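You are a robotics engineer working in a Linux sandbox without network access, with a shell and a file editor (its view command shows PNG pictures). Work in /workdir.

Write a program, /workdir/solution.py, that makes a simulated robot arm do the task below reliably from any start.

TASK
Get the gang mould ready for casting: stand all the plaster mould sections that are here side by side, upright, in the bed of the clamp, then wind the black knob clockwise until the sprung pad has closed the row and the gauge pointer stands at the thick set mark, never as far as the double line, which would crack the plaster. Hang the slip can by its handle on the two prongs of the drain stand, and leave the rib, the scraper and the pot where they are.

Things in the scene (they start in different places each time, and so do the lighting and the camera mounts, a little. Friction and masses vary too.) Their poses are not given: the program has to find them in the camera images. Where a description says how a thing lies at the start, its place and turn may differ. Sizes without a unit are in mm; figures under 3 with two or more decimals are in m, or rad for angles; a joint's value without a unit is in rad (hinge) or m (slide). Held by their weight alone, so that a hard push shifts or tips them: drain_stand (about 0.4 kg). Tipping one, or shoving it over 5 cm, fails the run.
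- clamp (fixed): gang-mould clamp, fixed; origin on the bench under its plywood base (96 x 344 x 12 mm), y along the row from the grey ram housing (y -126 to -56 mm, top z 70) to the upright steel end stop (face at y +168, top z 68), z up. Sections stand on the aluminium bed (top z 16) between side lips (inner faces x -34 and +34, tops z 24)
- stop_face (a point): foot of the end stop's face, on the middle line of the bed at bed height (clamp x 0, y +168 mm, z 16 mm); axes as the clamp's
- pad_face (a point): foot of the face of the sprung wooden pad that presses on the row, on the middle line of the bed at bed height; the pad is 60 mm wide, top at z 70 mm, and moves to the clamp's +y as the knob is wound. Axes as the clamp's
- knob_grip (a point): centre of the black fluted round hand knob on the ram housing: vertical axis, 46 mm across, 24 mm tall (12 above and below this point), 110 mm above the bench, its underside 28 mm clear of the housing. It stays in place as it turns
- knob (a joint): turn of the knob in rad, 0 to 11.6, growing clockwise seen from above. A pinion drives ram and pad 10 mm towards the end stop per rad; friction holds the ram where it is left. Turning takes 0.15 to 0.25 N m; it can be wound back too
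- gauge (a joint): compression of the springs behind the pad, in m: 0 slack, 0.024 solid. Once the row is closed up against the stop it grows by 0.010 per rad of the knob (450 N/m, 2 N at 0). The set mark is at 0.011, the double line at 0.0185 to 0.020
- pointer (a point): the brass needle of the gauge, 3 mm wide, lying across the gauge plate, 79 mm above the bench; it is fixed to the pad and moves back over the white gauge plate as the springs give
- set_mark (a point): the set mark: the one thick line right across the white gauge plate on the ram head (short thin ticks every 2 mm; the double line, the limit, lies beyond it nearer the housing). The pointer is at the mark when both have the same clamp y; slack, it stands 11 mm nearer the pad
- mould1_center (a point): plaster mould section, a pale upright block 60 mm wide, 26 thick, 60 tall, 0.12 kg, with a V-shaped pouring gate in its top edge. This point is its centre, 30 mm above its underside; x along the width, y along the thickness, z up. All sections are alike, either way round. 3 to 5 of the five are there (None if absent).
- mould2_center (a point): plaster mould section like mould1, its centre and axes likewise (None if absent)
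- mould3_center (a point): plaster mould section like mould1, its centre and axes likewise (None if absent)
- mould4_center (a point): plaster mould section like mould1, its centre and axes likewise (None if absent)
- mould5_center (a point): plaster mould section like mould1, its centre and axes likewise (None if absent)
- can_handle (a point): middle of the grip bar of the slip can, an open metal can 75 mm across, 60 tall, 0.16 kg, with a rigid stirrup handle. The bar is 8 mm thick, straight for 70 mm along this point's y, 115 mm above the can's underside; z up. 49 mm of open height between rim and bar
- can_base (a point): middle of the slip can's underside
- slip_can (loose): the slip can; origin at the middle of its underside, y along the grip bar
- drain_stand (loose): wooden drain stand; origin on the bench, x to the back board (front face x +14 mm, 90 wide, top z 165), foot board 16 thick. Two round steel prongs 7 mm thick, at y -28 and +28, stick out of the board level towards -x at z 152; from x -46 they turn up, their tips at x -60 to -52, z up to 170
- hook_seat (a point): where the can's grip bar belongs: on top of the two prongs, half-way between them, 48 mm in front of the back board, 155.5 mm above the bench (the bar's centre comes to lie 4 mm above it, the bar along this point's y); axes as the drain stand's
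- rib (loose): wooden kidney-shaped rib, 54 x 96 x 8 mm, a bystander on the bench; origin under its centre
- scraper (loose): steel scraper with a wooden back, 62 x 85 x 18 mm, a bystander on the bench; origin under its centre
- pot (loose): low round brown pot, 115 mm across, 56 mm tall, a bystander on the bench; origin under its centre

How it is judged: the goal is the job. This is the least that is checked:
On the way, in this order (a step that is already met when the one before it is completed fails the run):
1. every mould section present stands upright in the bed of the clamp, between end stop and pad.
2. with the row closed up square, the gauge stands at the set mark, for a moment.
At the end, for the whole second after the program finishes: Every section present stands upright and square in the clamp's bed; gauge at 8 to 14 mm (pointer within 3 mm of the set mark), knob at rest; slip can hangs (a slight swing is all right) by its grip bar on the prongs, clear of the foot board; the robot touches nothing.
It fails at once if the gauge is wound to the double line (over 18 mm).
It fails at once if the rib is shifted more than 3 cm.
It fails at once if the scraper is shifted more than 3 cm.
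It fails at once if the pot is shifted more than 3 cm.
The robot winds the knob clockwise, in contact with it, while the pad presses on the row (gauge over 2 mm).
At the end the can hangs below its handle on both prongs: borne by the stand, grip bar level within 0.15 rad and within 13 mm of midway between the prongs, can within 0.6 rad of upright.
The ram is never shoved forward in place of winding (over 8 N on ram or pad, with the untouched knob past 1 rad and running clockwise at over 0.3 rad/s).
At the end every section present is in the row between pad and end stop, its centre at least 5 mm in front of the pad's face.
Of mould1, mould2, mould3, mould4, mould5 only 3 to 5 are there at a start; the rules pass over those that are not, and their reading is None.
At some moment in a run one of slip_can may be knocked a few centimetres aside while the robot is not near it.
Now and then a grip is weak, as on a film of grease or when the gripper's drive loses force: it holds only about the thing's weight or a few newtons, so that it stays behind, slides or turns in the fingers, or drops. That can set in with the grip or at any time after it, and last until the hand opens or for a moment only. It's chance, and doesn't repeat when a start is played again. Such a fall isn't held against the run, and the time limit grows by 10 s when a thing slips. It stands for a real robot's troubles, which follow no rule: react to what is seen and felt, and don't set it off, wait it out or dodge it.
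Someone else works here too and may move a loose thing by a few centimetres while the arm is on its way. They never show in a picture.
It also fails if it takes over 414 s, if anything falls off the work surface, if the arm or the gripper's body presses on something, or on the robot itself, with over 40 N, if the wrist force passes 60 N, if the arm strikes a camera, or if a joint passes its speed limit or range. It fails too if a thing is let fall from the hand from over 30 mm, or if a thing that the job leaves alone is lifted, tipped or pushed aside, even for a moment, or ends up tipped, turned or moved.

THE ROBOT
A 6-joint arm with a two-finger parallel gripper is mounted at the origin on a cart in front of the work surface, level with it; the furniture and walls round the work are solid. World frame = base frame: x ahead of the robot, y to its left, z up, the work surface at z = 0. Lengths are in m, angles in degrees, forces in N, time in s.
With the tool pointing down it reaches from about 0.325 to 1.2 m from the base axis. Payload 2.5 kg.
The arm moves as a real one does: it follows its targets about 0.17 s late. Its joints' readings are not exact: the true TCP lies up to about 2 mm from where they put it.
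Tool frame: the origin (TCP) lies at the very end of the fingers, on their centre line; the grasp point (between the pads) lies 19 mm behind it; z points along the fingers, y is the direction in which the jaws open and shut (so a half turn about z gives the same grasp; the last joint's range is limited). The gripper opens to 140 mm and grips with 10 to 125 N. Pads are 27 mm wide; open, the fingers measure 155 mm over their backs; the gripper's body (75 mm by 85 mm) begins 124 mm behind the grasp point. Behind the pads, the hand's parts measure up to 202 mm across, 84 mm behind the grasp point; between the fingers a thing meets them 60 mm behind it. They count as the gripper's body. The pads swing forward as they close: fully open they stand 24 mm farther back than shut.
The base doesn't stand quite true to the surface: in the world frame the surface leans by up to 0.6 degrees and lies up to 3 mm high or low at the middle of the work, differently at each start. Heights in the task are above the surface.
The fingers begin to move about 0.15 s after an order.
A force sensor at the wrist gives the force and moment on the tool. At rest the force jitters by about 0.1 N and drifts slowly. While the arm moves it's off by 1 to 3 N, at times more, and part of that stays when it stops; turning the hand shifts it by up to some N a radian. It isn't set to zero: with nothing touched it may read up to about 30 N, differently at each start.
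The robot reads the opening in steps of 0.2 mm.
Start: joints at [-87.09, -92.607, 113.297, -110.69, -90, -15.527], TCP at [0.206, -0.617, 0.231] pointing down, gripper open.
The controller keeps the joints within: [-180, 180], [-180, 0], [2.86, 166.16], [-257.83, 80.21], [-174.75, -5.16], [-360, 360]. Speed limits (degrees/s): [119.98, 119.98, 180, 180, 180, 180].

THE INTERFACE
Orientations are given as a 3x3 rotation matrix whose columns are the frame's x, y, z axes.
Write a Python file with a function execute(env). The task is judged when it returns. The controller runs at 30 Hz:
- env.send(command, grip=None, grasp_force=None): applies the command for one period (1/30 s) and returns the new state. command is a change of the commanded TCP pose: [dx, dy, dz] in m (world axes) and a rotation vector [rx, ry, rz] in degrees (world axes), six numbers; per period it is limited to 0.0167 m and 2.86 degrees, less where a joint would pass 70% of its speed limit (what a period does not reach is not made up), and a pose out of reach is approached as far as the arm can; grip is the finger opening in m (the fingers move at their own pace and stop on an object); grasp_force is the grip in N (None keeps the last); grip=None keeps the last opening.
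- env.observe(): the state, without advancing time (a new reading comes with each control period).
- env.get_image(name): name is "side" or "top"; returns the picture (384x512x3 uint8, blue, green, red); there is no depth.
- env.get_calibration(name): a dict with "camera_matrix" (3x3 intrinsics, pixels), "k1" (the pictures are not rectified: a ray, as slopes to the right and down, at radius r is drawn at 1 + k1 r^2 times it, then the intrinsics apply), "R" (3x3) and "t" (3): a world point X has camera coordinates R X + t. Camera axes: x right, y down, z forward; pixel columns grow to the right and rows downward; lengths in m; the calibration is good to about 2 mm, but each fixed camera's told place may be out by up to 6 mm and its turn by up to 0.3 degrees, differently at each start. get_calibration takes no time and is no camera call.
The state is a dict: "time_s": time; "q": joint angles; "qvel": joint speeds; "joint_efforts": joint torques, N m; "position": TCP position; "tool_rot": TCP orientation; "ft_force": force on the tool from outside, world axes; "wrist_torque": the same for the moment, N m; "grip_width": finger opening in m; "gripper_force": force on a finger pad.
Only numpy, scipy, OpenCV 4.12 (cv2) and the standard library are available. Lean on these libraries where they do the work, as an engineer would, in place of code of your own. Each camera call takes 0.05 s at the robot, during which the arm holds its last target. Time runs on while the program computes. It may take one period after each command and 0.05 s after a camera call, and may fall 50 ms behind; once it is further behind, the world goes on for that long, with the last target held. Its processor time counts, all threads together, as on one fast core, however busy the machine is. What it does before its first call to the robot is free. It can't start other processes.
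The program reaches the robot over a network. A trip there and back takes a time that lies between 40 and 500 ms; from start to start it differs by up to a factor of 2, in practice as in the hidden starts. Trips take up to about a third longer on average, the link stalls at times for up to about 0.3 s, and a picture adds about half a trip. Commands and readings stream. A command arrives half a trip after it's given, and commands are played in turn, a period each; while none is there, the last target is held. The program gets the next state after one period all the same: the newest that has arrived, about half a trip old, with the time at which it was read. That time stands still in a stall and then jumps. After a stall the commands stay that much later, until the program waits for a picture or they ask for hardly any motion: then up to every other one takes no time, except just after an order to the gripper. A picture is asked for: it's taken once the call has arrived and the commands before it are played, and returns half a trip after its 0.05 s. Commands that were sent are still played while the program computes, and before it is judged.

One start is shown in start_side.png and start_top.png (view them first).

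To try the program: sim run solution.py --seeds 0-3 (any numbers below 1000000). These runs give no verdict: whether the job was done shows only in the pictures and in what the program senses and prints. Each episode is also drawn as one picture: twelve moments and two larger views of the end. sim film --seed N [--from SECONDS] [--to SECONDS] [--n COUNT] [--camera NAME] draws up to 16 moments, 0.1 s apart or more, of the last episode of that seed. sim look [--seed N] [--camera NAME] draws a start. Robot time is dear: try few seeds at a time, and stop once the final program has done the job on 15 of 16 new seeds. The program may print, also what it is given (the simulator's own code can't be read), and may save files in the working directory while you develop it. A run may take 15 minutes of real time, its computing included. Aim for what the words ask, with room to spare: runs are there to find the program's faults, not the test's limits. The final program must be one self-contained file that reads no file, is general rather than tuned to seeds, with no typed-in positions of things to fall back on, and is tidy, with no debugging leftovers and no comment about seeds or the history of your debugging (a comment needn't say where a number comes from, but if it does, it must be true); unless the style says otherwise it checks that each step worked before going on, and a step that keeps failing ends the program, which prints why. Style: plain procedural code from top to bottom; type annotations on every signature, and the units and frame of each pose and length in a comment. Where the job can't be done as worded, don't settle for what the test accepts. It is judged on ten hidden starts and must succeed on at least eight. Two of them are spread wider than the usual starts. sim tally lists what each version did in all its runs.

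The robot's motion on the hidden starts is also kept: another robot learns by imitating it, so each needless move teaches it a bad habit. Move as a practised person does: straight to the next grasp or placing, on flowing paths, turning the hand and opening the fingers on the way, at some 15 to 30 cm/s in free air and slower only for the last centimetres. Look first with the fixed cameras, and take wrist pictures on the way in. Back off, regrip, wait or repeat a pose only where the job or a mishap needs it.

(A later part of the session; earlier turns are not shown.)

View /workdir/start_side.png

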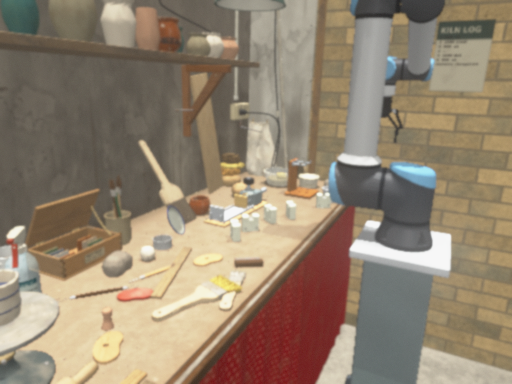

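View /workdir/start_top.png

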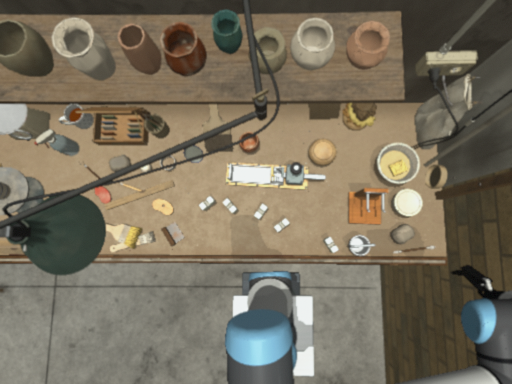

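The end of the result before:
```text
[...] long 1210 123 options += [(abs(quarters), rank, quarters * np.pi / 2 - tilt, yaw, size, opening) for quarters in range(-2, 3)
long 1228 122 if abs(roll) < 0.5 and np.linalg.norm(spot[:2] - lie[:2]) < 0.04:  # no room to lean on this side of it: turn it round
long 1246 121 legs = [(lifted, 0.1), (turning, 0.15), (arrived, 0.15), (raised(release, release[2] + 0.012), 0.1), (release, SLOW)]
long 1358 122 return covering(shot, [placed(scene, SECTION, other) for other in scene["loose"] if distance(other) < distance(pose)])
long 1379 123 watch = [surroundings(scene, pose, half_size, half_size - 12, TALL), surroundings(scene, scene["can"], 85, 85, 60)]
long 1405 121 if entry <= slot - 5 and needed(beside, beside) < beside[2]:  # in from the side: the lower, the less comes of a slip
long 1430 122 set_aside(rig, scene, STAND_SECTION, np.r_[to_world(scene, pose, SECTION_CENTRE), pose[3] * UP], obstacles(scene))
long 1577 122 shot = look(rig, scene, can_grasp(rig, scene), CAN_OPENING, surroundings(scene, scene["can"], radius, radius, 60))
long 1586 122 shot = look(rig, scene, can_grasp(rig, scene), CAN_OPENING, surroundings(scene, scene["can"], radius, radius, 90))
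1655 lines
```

```bash
cd /workdir && sed -n '/^# -* looking on the way/,$p' src/d_task.py
```

```text
# ---------------------------------------------------------------- looking on the way

def surroundings(scene: dict, pose: Array, half_x: float, half_y: float, height: float) -> Array:
    """World points (m) that fill an oval round a thing's pose, at its foot and at a height (half sizes and height in mm)."""
    oval = np.vstack([circle(0, 0, 0, 1, 12), circle(0, 0, 0, 0.5, 5)]) * [half_x, half_y, 0]
    return to_world(scene, pose, np.vstack([oval, oval + height * UP]))


def row_surroundings(scene: dict, end: float) -> Array:
    """World points (m) that fill the bed from the end stop to a clamp y (mm), at the height of the sections' tops."""
    return to_world(scene, scene["clamp"], [(x, y, BED_Z + TALL) for x in (-36, 36) for y in np.linspace(end, STOP_Y, 5)])


def viewpoint(rig: dict, scene: dict, goal: Array, opening: float, watch: Array, share: float) -> Array:
    """A hand pose close to a goal pose, and on the way if it can be, for a picture from the top camera.

    With the fingers at an opening (mm), the camera sees at least a share of the world points watch (m).
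    """
    def sees(hand: Array) -> bool:
        return seen_share(scene["cameras"]["top"], arm_balls(hand, opening), watch) >= share

    points, here = obstacles(scene), rig["hand"]
    places = goal[:2] + np.vstack([circle(0, 0, 0, radius, min(1 + round(radius * 160), 24))[:, :2]
                                   for radius in np.arange(0, 0.6, 0.02)])
    done, rest = np.linalg.norm(places - here[:2], axis=1), np.linalg.norm(places - goal[:2], axis=1)
    free = ((np.linalg.norm(places, axis=1) > 0.36) & (abs(places[:, 0] - 0.46) < 0.21) & (abs(places[:, 1] + 0.06) < 0.48))
    for i in np.argsort(done + 1.3 * rest + 3 * np.maximum(rest - 0.12, 0)):
        yaw_left = np.clip((goal[3] - here[3]) * rest[i] / (done[i] + rest[i] + 1e-6), -0.5, 0.5)
        hand = np.r_[places[i], max(0.1 + min(rest[i], 0.3) / 5, goal[2] + 0.045), goal[3] - yaw_left, 0]
        if (free[i] or i == 0) and sees(hand):
            hand[2] = max(hand[2], cruise_z(points, hand, goal))
            if sees(hand) and abs(last_joint(hand)) < np.radians(355):
                return hand
    raise Failure("there is no place from which the camera sees the work")


def picture(rig: dict, scene: dict, names: Sequence[str]) -> dict:
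    """Let the arm settle and take shots with the named cameras, calibrating them against the hand as well.

    Until the two views are tied together, both cameras are used.
    """
    settle(rig)
    images = {name: rig["env"].get_image(name) for name in (names if scene["ties"] else ("top", "side"))}
    rig["calm"] = rig["env"].observe()["ft_force"]
    if "top" in images:
        mark_cap(scene, images["top"], rig["hand"])
    if "side" in images:
        mark_hand(scene, images["side"], rig["hand"], rig["opening"])
    if not scene["marks"]:
        raise Failure("the cameras do not see the robot's hand")
    calibrate(scene)
    if not scene["ties"]:
        tie_views(scene)
        calibrate(scene)
    balls = arm_balls(rig["hand"], rig["opening"])
    return {name: make_shot(scene["cameras"][name], image, balls) for name, image in images.items()}


def look(rig: dict, scene: dict, goal: Array, opening: float, watch: Array, share: float = 1.0) -> dict:
    """Head for a goal hand pose with an opening (mm), and take a top shot of a share of the world points watch (m)."""
    move(rig, over(rig, obstacles(scene), viewpoint(rig, scene, goal, opening, watch, share)), opening)
    return picture(rig, scene, ["top"])["top"]


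# ---------------------------------------------------------------- standing a fallen thing up

# How a fallen thing is handled, in mm and in its own frame: its shape, its centre, the least height of that centre
# above the bench, the directions of which one is to end up on top, and its grips (jaws' axis, size, opening).
STAND_SECTION = {"shape": SECTION, "centre": SECTION_CENTRE, "low": THICK / 2, "tops": [UP],
                 "grips": [(0, WIDTH, 80.0), (1, THICK, 46.0)]}
LAY_SECTION = {**STAND_SECTION, "tops": [(0, 1, 0), (0, -1, 0)], "grips": [(0, WIDTH, 80.0), (2, TALL, 80.0)]}
STAND_CAN = {"shape": CAN, "centre": CAN_CENTRE, "low": CAN_CENTRE[2], "tops": [UP], "grips": [(1, 68.0, 106.0)]}


def free_spot(scene: dict, points: Array) -> Array:
    """A world point (m) on the bench before the clamp that is well clear of the world points (m) and of all clutter."""
    first = {**scene["first"]["top"], "camera": scene["cameras"]["top"]}
    is_odd = abs(covering(first, scene["first_solids"])["paleness"]) > 0.12
    rows, columns = np.nonzero(cv2.erode(is_odd.astype(np.uint8), np.ones((4, 4), np.uint8)))
    clutter = unproject(first["camera"], scene["bench"], np.c_[columns, rows].astype(float), 0.01)
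    spots = to_world(scene, scene["clamp"], [(x, y, 0) for x in range(-220, -119, 25) for y in range(-200, 101, 20)])
    spots = spots[np.linalg.norm(spots, axis=1) > 0.39]
    room, _ = KDTree(np.vstack([points, clutter])[:, :2]).query(spots[:, :2])
    return spots[np.argmax(room)]


def lean_is_safe(hand: Array) -> bool:
    """Whether a hand pose keeps the wrist away from the arm's base and from the back and the ends of the bench."""
    wrist = hand[:3] + 0.36 * hand_matrix(hand)[:, 2]
    return abs(hand[4]) < 0.2 or (np.linalg.norm(wrist[:2]) > 0.4 and 0.25 < wrist[0] < 0.68 and abs(wrist[1]) < 0.45)


def righting_grasp(rig: dict, plan: dict, lie: Array, points: Array) -> tuple[Array, float, float, float]:
    """The grasp that brings a thing nearest to the lie that a plan asks for, clear of the world points (m).

    Returns the hand pose, the thing's size and the opening (mm), and the roll (rad) about the jaws' direction
    to make before setting it down. The hand leans by half the roll before it, and the other way after it.
    """
    axes, options = Rotation.from_rotvec(lie[3:]).as_matrix(), []
    for (rank, (axis, size, opening)), top in product(enumerate(plan["grips"]), plan["tops"]):
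        if abs(axes[2, axis]) < 0.7:
            yaw = hand_at(lie[:3], np.arctan2(axes[1, axis], axes[0, axis]), rig["hand"][3], np.radians(200))[3]
            _, sideways, upwards = axes @ top @ turn(yaw)
            tilt = np.arctan2(-sideways, upwards)
            options += [(abs(quarters), rank, quarters * np.pi / 2 - tilt, yaw, size, opening) for quarters in range(-2, 3)
                        if abs(quarters * np.pi / 2 - tilt) < 1.8]
    for _, _, roll, yaw, size, opening in sorted(options):
        for short in range(-14, 12, 5):  # mm by which the finger tips stop short of the thing's centre
            hand = np.r_[lie[:3], yaw, -roll / 2]
            hand[:3] += (short - tips_back(size)) * MM * hand_matrix(hand)[:, 2]
            lowest = plan["low"] + short * np.cos(roll / 2) - 14 * abs(np.sin(roll / 2))  # mm, pads above the bench
            if lowest > 6.5 and lean_is_safe(hand) and hand_room(points, hand, opening) > 2:
                return hand, size, opening, roll
    raise Failure("there is no room to take hold of a thing that has fallen or is hemmed in")


def set_aside(rig: dict, scene: dict, plan: dict, lie: Array, points: Array) -> None:
    """Move a thing that has fallen or is hemmed in by world points (m) to a free spot, turning it as a plan asks."""
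    grasp, size, opening, roll = righting_grasp(rig, plan, lie, points)
    spot = free_spot(scene, points)
    release = hand_at(spot, np.arctan2(spot[1], spot[0]), grasp[3], np.radians(270))
    release[4] = roll / 2
    if abs(roll) < 0.5 and np.linalg.norm(spot[:2] - lie[:2]) < 0.04:  # no room to lean on this side of it: turn it round
        release[3] += np.pi * np.sign(last_joint(release))
    change = hand_matrix(release) @ hand_matrix(grasp).T
    underside = ((tumbled(plan["shape"], plan["centre"], lie)["points"] - lie[:3]) @ change.T)[:, 2].min()
    release[:3] = spot + (4 * MM - underside) * UP + change @ (grasp[:3] - lie[:3])
    dbg("aside", grasp, size, roll, release)

    def backed(hand: Array) -> Array:
        return hand + np.r_[0.06 * hand_matrix(hand)[:, 2], 0, 0]

    def upright_above(hand: Array) -> Array:
        place = np.r_[backed(hand)[:4], 0]
        return raised(place, max(0.13, skyline(points, place, place, 0.12) + 0.02))

    entry = upright_above(grasp)
    move(rig, over(rig, points, entry) + [(backed(grasp), NEAR), (grasp, 0.06)], opening)
    height = max(skyline(points, grasp, release, 0.075), 0.01) + 0.06
    lifted, arrived = raised(grasp, max(height, grasp[2] + 0.04)), raised(release, max(height, release[2] + 0.03))
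    turning = raised((lifted + arrived) / 2, max(lifted[2], arrived[2]))
    legs = [(lifted, 0.1), (turning, 0.15), (arrived, 0.15), (raised(release, release[2] + 0.012), 0.1), (release, SLOW)]
    is_held = abs(close_fingers(rig) - size) < 6 and travel(rig, legs, keep=size - 8)
    dbg("asided", is_held, width(rig))
    pause(rig, 0.2)
    open_fingers(rig, opening + 4)
    move(rig, [(backed(rig["hand"]), NEAR), (upright_above(rig["hand"]), 0.2)])


def take_stock(rig: dict, scene: dict, place: Array) -> None:
    """After a mishap near a world point (m), look until every section stands in the row or upright on the bench."""
    def missing() -> int:
        return scene["count"] - len(scene["row"]) - len(scene["loose"])

    def around(point: Array, radius: float) -> Array:
        return surroundings(scene, np.r_[point[:2], 0, 0], radius, radius, TALL)

    others = [around(pose, 70) for pose in scene["loose"]] + [row_surroundings(scene, scene["ram"])]
    if np.linalg.norm(to_local(pose_on(scene["clamp"], (0, 90, 0)), place)[:2]) > 60:  # it may just have stayed behind
        follow_sections(scene, look(rig, scene, np.r_[place[:2], 0.05, rig["hand"][3], 0], 84, around(place, 50)))
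    radius = 160  # mm; a fallen section may bounce a long way
    for _ in range(7):
        if missing() == 0:
            return
        shots = {"top": look(rig, scene, raised(rig["hand"], 0.1), 84, np.vstack(others + [around(place, radius)]))}
        check_row(scene, shots["top"])
        scene["loose"] = scene["just_seen"] = find_sections(scene, shots["top"])
        if missing() < 0:
            raise Failure("there seem to be more mould sections than at the start")
        if missing() > 0:
            lie = find_stray(scene, {**shots, **picture(rig, scene, ["side"])})
            x, y, _ = to_local(scene["clamp"], lie[:3])
            along_width, across, upwards = (turn(scene["clamp"][3]).T @ Rotation.from_rotvec(lie[3:]).as_matrix()).T
            if upwards[2] > 0.99 and abs(along_width[0]) > 0.98 and abs(x) < 5 and -2 < y - next_slot(scene)[0] < 16:
                scene["row"].append(y)
            else:
                is_gate_hidden = abs(across[2]) < 0.3 and upwards[2] < 0
                set_aside(rig, scene, LAY_SECTION if is_gate_hidden else STAND_SECTION, lie, obstacles(scene))
                place, radius = rig["hand"][:3], 110
    raise Failure("a fallen mould section cannot be stood up")


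# ---------------------------------------------------------------- loading the sections

HANG = TALL - 28 - tips_back(WIDTH)  # mm from a held section's underside up to the TCP, with 28 mm between the pads
ROW_GAP = 2.0  # mm left between neighbours, for the pad to close
CARRY_Z = 48.0  # mm of a carried section's underside above the bench: over the lips even if it slides in the fingers
PORCH_X = -85.0  # mm, clamp frame: the lane in front of the clamp along which sections are brought


def next_slot(scene: dict) -> tuple[float, float]:
    """The clamp y (mm) at which the next section enters the bed, and that at which it is set down."""
    row = sorted(scene["row"], reverse=True)
    for wall, other in zip([STOP_Y] + [y - THICK / 2 for y in row], [y + THICK / 2 for y in row] + [scene["ram"]]):
        slack = min(12.0, (wall - other - THICK) / 2)
        if slack > 1.5:
            return wall - THICK / 2 - slack, wall - THICK / 2 - min(ROW_GAP, slack)
    raise Failure("there is no room left in the bed")


def porch(scene: dict) -> Array:
    """The world point (m) on the bench beside the bed from which the next section is led in."""
    return to_world(scene, scene["clamp"], (PORCH_X, next_slot(scene)[0], 0))


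def bed_yaw(scene: dict, near: float) -> float:
    """The hand's yaw (rad) over the bed that is nearest to a yaw."""
    return hand_at(scene["clamp"][:3], scene["clamp"][3], near)[3]


def section_grasp(rig: dict, scene: dict, pose: Array) -> tuple[Array, float, float]:
    """The hand pose for a section, across its width, with the opening and the room that this leaves (mm).

    Its yaw is chosen for the least turning on the way there, to the bed, and later to the knob.
    """
    def turning(hand: Array) -> float:
        at_bed = bed_yaw(scene, hand[3])
        to_knob = max(winding_yaw(scene) - at_bed, 0)
        return abs(hand[3] - rig["hand"][3]) + abs(at_bed - hand[3]) + to_knob / len(scene["loose"])

    point, points = to_world(scene, pose, (0, 0, HANG)), obstacles(scene, pose)
    hand = min((hand_at(point, pose[3], rig["hand"][3] + half) for half in (0, np.pi, -np.pi)), key=turning)
    for opening in (84.0, 78.0, 73.0, 69.0):
        room = hand_room(points, hand, opening)
        if room > (opening - WIDTH) / 2 - 3:
            break
    return hand, opening, room


def is_near_can(rig: dict, scene: dict, pose: Array) -> bool:
    """Whether a knock could put the can in the way of the hand at a section."""
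    goal, opening, _ = section_grasp(rig, scene, pose)
    return hand_room(to_world(scene, scene["can"], CAN_EDGES), goal, opening) < 65


def choose_section(rig: dict, scene: dict) -> Array:
    """The pose of the section to fetch next: one with room for the fingers, a free way to the bed and a short trip.

    Those near the can go first, while its place is freshly known.
    """
    def cost(pose: Array) -> float:
        _, _, room = section_grasp(rig, scene, pose)
        is_blocked = skyline(obstacles(scene, pose), pose, porch(scene), 0.045) > 0.035
        trip = np.linalg.norm(pose[:2] - rig["hand"][:2]) - 0.5 * np.linalg.norm(pose[:2] - porch(scene)[:2])
        return trip + 0.15 * is_blocked + 0.1 * max(6 - room, 0) - 0.8 * is_near_can(rig, scene, pose)

    return min(scene["loose"], key=cost)


def behind_others(scene: dict, shot: dict, pose: Array) -> dict:
    """A side shot in which the sections that stand in front of the one at a pose count as hidden."""
    def distance(thing: Array) -> float:
        return float(np.linalg.norm(thing[:3] - eye(shot["camera"])))

    return covering(shot, [placed(scene, SECTION, other) for other in scene["loose"] if distance(other) < distance(pose)])


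def reach_section(rig: dict, scene: dict, pose: Array) -> Optional[Array]:
    """Bring the open hand close to a section and make sure of its place; returns its pose, or None if it is gone.

    From straight above it only the side camera sees it. If that view is blocked, or shows that the
< truncated lines 262-277 >
...st_see_can]))
        follow_can_and_stand(scene, shot)
        follow_sections(scene, shot)
        seen = [new for new in scene["loose"] if in_view(scene, shot, new)]
        gaps = [np.linalg.norm(new[:2] - pose[:2]) for new in seen]
        if seen and min(gaps) < 0.05:
            return seen[np.argmin(gaps)]
    return None


def carry_to_bed(rig: dict, scene: dict) -> bool:
    """Carry the section in the hand to the end of the row and set it down; False if it is lost or meets something."""
    def holding(x: float, y: float, z: float) -> Array:
        """The hand pose that has the middle of the section's underside at a point (mm, clamp frame)."""
        return np.r_[to_world(scene, scene["clamp"], (x, y, z + HANG)), yaw, 0]

    def needed(start: Array, end: Array) -> float:
        return skyline(points, start, end, 0.046) + (HANG + 14) * MM

    here, points, (entry, slot) = rig["hand"], obstacles(scene), next_slot(scene)
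    yaw, (x, y, _) = bed_yaw(scene, here[3]), to_local(scene["clamp"], here[:3])
    beside, inside = holding(PORCH_X, entry, CARRY_Z), holding(0, entry, CARRY_Z - 8)
    lane = [raised(here, beside[2])]
    if x > PORCH_X and y < entry - 60:  # out and round the ram housing
        lane.append(np.r_[holding(PORCH_X, y + 20, CARRY_Z)[:3], here[3:]])
    if entry <= slot - 5 and needed(beside, beside) < beside[2]:  # in from the side: the lower, the less comes of a slip
        first, *stations = bridge(np.vstack([*lane[:-1], np.linspace(lane[-1], beside, 9)]), needed)
        legs = [(first, 0.15), *[(station, FAST) for station in stations], (beside, FAST), (inside, 0.2)]
    else:
        first, *stations = bridge(np.vstack([*lane[:-1], np.linspace(lane[-1], raised(inside, beside[2]), 9)]), needed)
        legs = [(first, 0.15), *[(station, FAST) for station in stations], (inside, NEAR)]
    dbg("carry", legs[0][0][2])
    legs += [(holding(0, (entry + slot) / 2, LIP_Z + 3), 0.08), (holding(0, slot, BED_Z + 2), SLOW)]
    if not travel(rig, legs, keep=WIDTH - 6):
        return False
    pause(rig, 0.1)
    scene["row"].append(slot)
    return True


def load_section(rig: dict, scene: dict) -> None:
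    """Make one try at standing a loose section in the bed, and take stock if it goes wrong."""
    chosen = choose_section(rig, scene)
    pose = reach_section(rig, scene, chosen)
    if pose is None:
        scene["loose"] = [other for other in scene["loose"] if other is not chosen]
        take_stock(rig, scene, chosen)
        return
    goal, opening, room = section_grasp(rig, scene, pose)
    dbg("grasp", goal, opening, room)
    scene["loose"], scene["just_seen"] = [other for other in scene["loose"] if other is not pose], []
    if room < 1:
        set_aside(rig, scene, STAND_SECTION, np.r_[to_world(scene, pose, SECTION_CENTRE), pose[3] * UP], obstacles(scene))
        take_stock(rig, scene, rig["hand"])
        return
    descend(rig, obstacles(scene), goal, to_world(scene, pose, TALL * UP)[2], opening)
    is_placed = abs(close_fingers(rig) - WIDTH) < 4 and carry_to_bed(rig, scene)
    place = rig["state"]["position"]
    open_fingers(rig, opening if np.linalg.norm(rig["hand"][:2] - goal[:2]) < 0.02 else 84)
    if not is_placed or min(state["grip_width"] for state in rig["felt"]) < (WIDTH - 6) * MM:
        print("A section slipped from the fingers.")
        if is_placed:
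            scene["row"].pop()
        take_stock(rig, scene, place)


def load_sections(rig: dict, scene: dict) -> None:
    """Stand every section in the bed, and check the row on the way to the knob."""
    for _ in range(scene["count"] + 8):
        if scene["loose"]:
            load_section(rig, scene)
            continue
        shot = look(rig, scene, knob_grasp(rig, scene), KNOB_OPENING, row_surroundings(scene, min(scene["row"]) - 16))
        check_row(scene, shot)
        if len(scene["row"]) == scene["count"]:
            follow_can_and_stand(scene, shot)
            return
        print("The row is not in order.")
        take_stock(rig, scene, to_world(scene, scene["clamp"], (0, 90, 0)))
    raise Failure("the sections keep failing to reach their places in the bed")


# ---------------------------------------------------------------- winding the knob

KNOB_OPENING = 70.0  # mm
KNOB_GIVE = 0.04 * MM  # m/N by which the hand gives sideways


def gauge(scene: dict) -> float:
    """The springs' compression (mm) with the whole row closed up; negative while the pad is still short of that."""
    return scene["ram"] - (STOP_Y - THICK * scene["count"])


def turn_needed(scene: dict) -> float:
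    """The clockwise turn of the knob (rad) that brings the gauge to the set mark."""
    return (SET_MARK - gauge(scene)) / RAM_PER_RAD


def winding_yaw(scene: dict) -> float:
    """The least yaw (rad) at which the hand can take the knob and wind it all the way in one grip."""
    return last_joint(np.r_[to_world(scene, scene["clamp"], KNOB), 0]) - np.radians(345) + turn_needed(scene)


def knob_grasp(rig: dict, scene: dict) -> Array:
    """The hand pose at the knob."""
    return np.r_[to_world(scene, scene["clamp"], KNOB - 20 * UP), max(rig["hand"][3], winding_yaw(scene)), 0]


def knob_orbit(readings: list[tuple[complex, complex]], yaw: float) -> Array:
    """Where the TCP should be at a yaw (rad) for the knob to feel no push: world x, y (m) from where it took the knob.

    Gripped off its axis, the knob makes the TCP circle that axis. readings are the direction of the
    jaws and the place (m) at which the push would have vanished, both as x + iy; the latest count most.
    """
    headings, places = np.array(readings).T
    weights = 0.98 ** np.arange(len(places))[::-1]
    terms = np.vstack([np.c_[np.ones(len(places)), headings] * weights[:, None], 0.15 * np.eye(2)])
    axis, offset = np.linalg.lstsq(terms, np.r_[places * weights, 0, 0], rcond=None)[0]
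    place = axis + offset * np.exp(1j * yaw)
    return np.array([place.real, place.imag])


def wind(rig: dict, scene: dict) -> None:
    """Take the knob, turn it by what the gauge needs, yielding to its axis, and let go."""
    goal, angle = knob_grasp(rig, scene), turn_needed(scene)
    descend(rig, obstacles(scene), goal, goal[2] + 0.032, KNOB_OPENING)
    calm = rig["state"]["ft_force"]
    if abs(close_fingers(rig, np.linspace(57, 45, 9)) - 45) > 4:
        raise Failure("the fingers did not close on the knob")
    dbg("knob", width(rig), rig["state"]["ft_force"] - calm, angle, goal)
    rates = np.convolve(np.ones(int(abs(angle) / SPIN / PERIOD) + 1), np.hanning(33))
    readings = []
    for turned in np.cumsum(rates) / rates.sum() * angle:
        state, rig["grip"] = rig["state"], min(rig["grip"] + 0.4, KNOB_GRIP)  # tightens as the hand finds the axis
        ease = state["position"] - goal[:3] + (state["ft_force"] - calm) * KNOB_GIVE
        readings.append((complex(*state["tool_rot"][:2, 1]), complex(*ease[:2])))
        shift = goal[:2] + knob_orbit(readings, goal[3] - turned) - rig["hand"][:2]
        step(rig, np.r_[rig["hand"][:2] + np.clip(0.3 * shift, -0.2 * MM, 0.2 * MM), goal[2], goal[3] - turned, 0])
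    dbg("wound", knob_orbit(readings, 0) / 2e-3 + knob_orbit(readings, np.pi) / 2e-3)
    pause(rig, 0.1)
    open_fingers(rig, KNOB_OPENING)
    scene["ram"] += angle * RAM_PER_RAD
    scene["row"] = list(STOP_Y - THICK * (np.arange(scene["count"]) + 0.5))


def knob_followed(states: list[dict]) -> bool:
    """Whether the states of one winding show the knob's friction all the way, as they would not if the grip slipped.

    The torque sensor's own error goes round with the hand, and is fitted along with the friction.
    """
    angles, speeds, torques, widths = np.array([(np.radians(state["q"][5]), state["qvel"][5], state["wrist_torque"][2],
                                                 state["grip_width"] / MM) for state in states]).T
    taken = np.argmax(widths < 56)
    released = np.maximum.accumulate(widths > np.minimum.accumulate(widths) + 3)
    turning = ~released & (speeds > 15) & (angles > angles[taken] + 0.12)
    turned = angles[turning] - angles[taken]
    resistance = torques[turning] - torques[taken - 1]  # N m
    if len(turned) < 30:
        return False
    terms = np.c_[np.ones(len(turned)), np.cos(turned) - 1, np.sin(turned)]
    sizes = np.linalg.lstsq(terms, resistance, rcond=None)[0]
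    dbg("followed", sizes, (resistance - terms @ sizes).min(), len(turned))
    return sizes[0] > 0.1 and (resistance - terms @ sizes).min() > -0.07


def close_row(rig: dict, scene: dict) -> dict:
    """Wind the gauge to the set mark and check it on the way to the can; returns the top shot taken there.

    The needle is finer than a pixel and shadows can mislead a reading of the ram. So the gauge is reckoned
    from the knob's turn, and read off the ram only if the grip has slipped or the pad has not closed the row.
    """
    for _ in range(4):
        wind(rig, scene)
        shot = look(rig, scene, can_grasp(rig, scene), CAN_OPENING, surroundings(scene, scene["can"], 34, 34, 60), 0.6)
        if hidden_share(shot, clamp_solids(scene, scene["ram"])[0]) > 0.1:
            shot = look(rig, scene, can_grasp(rig, scene), CAN_OPENING, row_surroundings(scene, -190))
        closed = scene["ram"] - gauge(scene)
        dbg("pad", read_pad(scene, shot, closed) - closed, read_ram(scene, shot, scene["ram"] + 12) - closed, read_tail(scene, shot, scene["ram"]) - closed)
        if not knob_followed(rig["felt"]) or abs(read_pad(scene, shot, closed) - closed) > 3.5:
            scene["ram"] = min(scene["ram"], read_ram(scene, shot, scene["ram"] + 4))
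            print(f"The knob may have slipped; the gauge reads {gauge(scene):.1f} mm.")
        if gauge(scene) > SET_MARK - 2:
            return shot
    raise Failure("the gauge does not come to the set mark")


# ---------------------------------------------------------------- hanging the can

CAN_OPENING = 44.0  # mm
PAST_BAR = 17.0  # mm by which the finger tips reach past the centre of the grip bar
THREAD_Z = 193.0  # mm, stand frame: the bar's height at which the prongs' tips pass between bar and rim


def can_grasp(rig: dict, scene: dict) -> Array:
    """The hand pose at the middle of the can's grip bar."""
    return hand_at(to_world(scene, scene["can"], (0, 0, BAR_Z - PAST_BAR)), scene["can"][3], rig["hand"][3])


def locate_can(rig: dict, scene: dict, shot: dict) -> None:
    """Make sure of the can's place from a top shot or, failing that, from ever farther aside."""
    if follow_can_and_stand(scene, shot):
        return
    for radius in (100, 180):  # mm
        shot = look(rig, scene, can_grasp(rig, scene), CAN_OPENING, surroundings(scene, scene["can"], radius, radius, 60))
        if follow_can_and_stand(scene, shot):
            return
    raise Failure("the slip can is not to be seen standing anywhere")


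def stand_can_up(rig: dict, scene: dict, radius: float) -> dict:
    """Look within a radius (mm) of where the can fell and right it if it has toppled; returns the last top shot."""
    for _ in range(5):
        shot = look(rig, scene, can_grasp(rig, scene), CAN_OPENING, surroundings(scene, scene["can"], radius, radius, 90))
        lie = find_toppled_can(scene, shot)
        if lie is None:
            return shot
        set_aside(rig, scene, STAND_CAN, lie, obstacles(scene, scene["can"]))
        scene["can"], radius = np.r_[rig["state"]["position"][:2], 0, rig["hand"][3]], 130
    raise Failure("the toppled slip can cannot be stood up")


def carry_to_stand(rig: dict, scene: dict) -> bool:
    """Thread the handle of the can in the hand over the prongs and lower it; False if it is lost or meets something."""
    def holding(x: float, y: float, z: float, turned: float = 1.0) -> Array:
        """The hand pose that has the bar's centre at a point (mm, stand frame), with a share of the turn done."""
        return np.r_[to_world(scene, scene["stand"], (x, y, z - PAST_BAR)), here[3] + turned * (yaw - here[3]), 0]

    here = rig["hand"]
    yaw = hand_at(scene["stand"][:3], scene["stand"][3], here[3])[3]
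    x, y, _ = to_local(scene["stand"], here[:3])
    if x > -105 and abs(y) < 80:  # under the prongs: draw it out before lifting it
        legs = [(raised(here, here[2] + 0.005), SLOW), (holding(-125, y, BAR_Z + 21, 0), NEAR)]
    else:
        legs = [(raised(here, here[2] + 0.032), NEAR)]
    if x > -140:  # round the prongs' tips
        legs.append((holding(-125, np.clip(y, -70, 70), 170, 0.5), 0.2))
    legs += [(holding(-100, 0, THREAD_Z), 0.22), (holding(SEAT[0], 0, THREAD_Z), NEAR),
             (holding(SEAT[0], 0, SEAT[2] + 8), 0.08), (holding(SEAT[0], 0, SEAT[2] + 1), 0.03)]
    return travel(rig, legs, keep=4)


def hang_can(rig: dict, scene: dict, shot: dict) -> None:
    """Hang the can on the prongs, starting from a top shot taken close to it, and check that it hangs."""
    for _ in range(5):
        locate_can(rig, scene, shot)
        goal = can_grasp(rig, scene)
        descend(rig, obstacles(scene, scene["can"]), goal, goal[2] + 0.022, CAN_OPENING)
        is_carried = abs(close_fingers(rig) - 8) < 4 and carry_to_stand(rig, scene)
        place = rig["state"]["position"]
        x, y, z = to_local(scene["stand"], place)
        pause(rig, 0.1)
        open_fingers(rig, 36)
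        if is_carried or (x > -50 and abs(y) < 15 and z > SEAT[2] - PAST_BAR):  # lost over the prongs, it falls on them
            scene["can"] = pose_on(scene["stand"], SEAT - BAR_Z * UP)
            shot = look(rig, scene, rig["hand"], 36, surroundings(scene, scene["can"], 34, 34, 60), 0.6)
            if can_is_at(scene, shot, scene["can"], 0.014):
                return
        else:
            scene["can"] = np.r_[place[:2], 0, sensed_hand(rig["state"])[3]]
        print("The can slipped from the fingers or does not hang.")
        shot = stand_can_up(rig, scene, 65 if z < BAR_Z + 25 else 130)
    raise Failure("the slip can does not stay on the prongs")


def execute(env: Any) -> None:
    """Do the job, or print why it had to stop."""
    cv2.setNumThreads(1)
    state = env.observe()
    # The rig: the last commanded hand pose, opening (mm) and grip (N), the newest state, the wrist force with
    # nothing touched (N, world axes), and the states since the fingers last began to close.
    rig = {"env": env, "hand": sensed_hand(state), "opening": 140.0, "grip": LIGHT_GRIP, "state": state,
           "calm": state["ft_force"], "felt": []}
    try:
        scene = survey({name: env.get_calibration(name) for name in ("top", "side")},
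                       {name: env.get_image(name) for name in ("top", "side")}, rig["hand"])
        DEV["scene"], DEV["rig"] = scene, rig
        load_sections(rig, scene)
        shot = close_row(rig, scene)
        hang_can(rig, scene, shot)
        print(f"Done: {scene['count']} sections are clamped and the can hangs on the stand.")
    except Failure as failure:
        print(f"Stopped: {failure}.")
```

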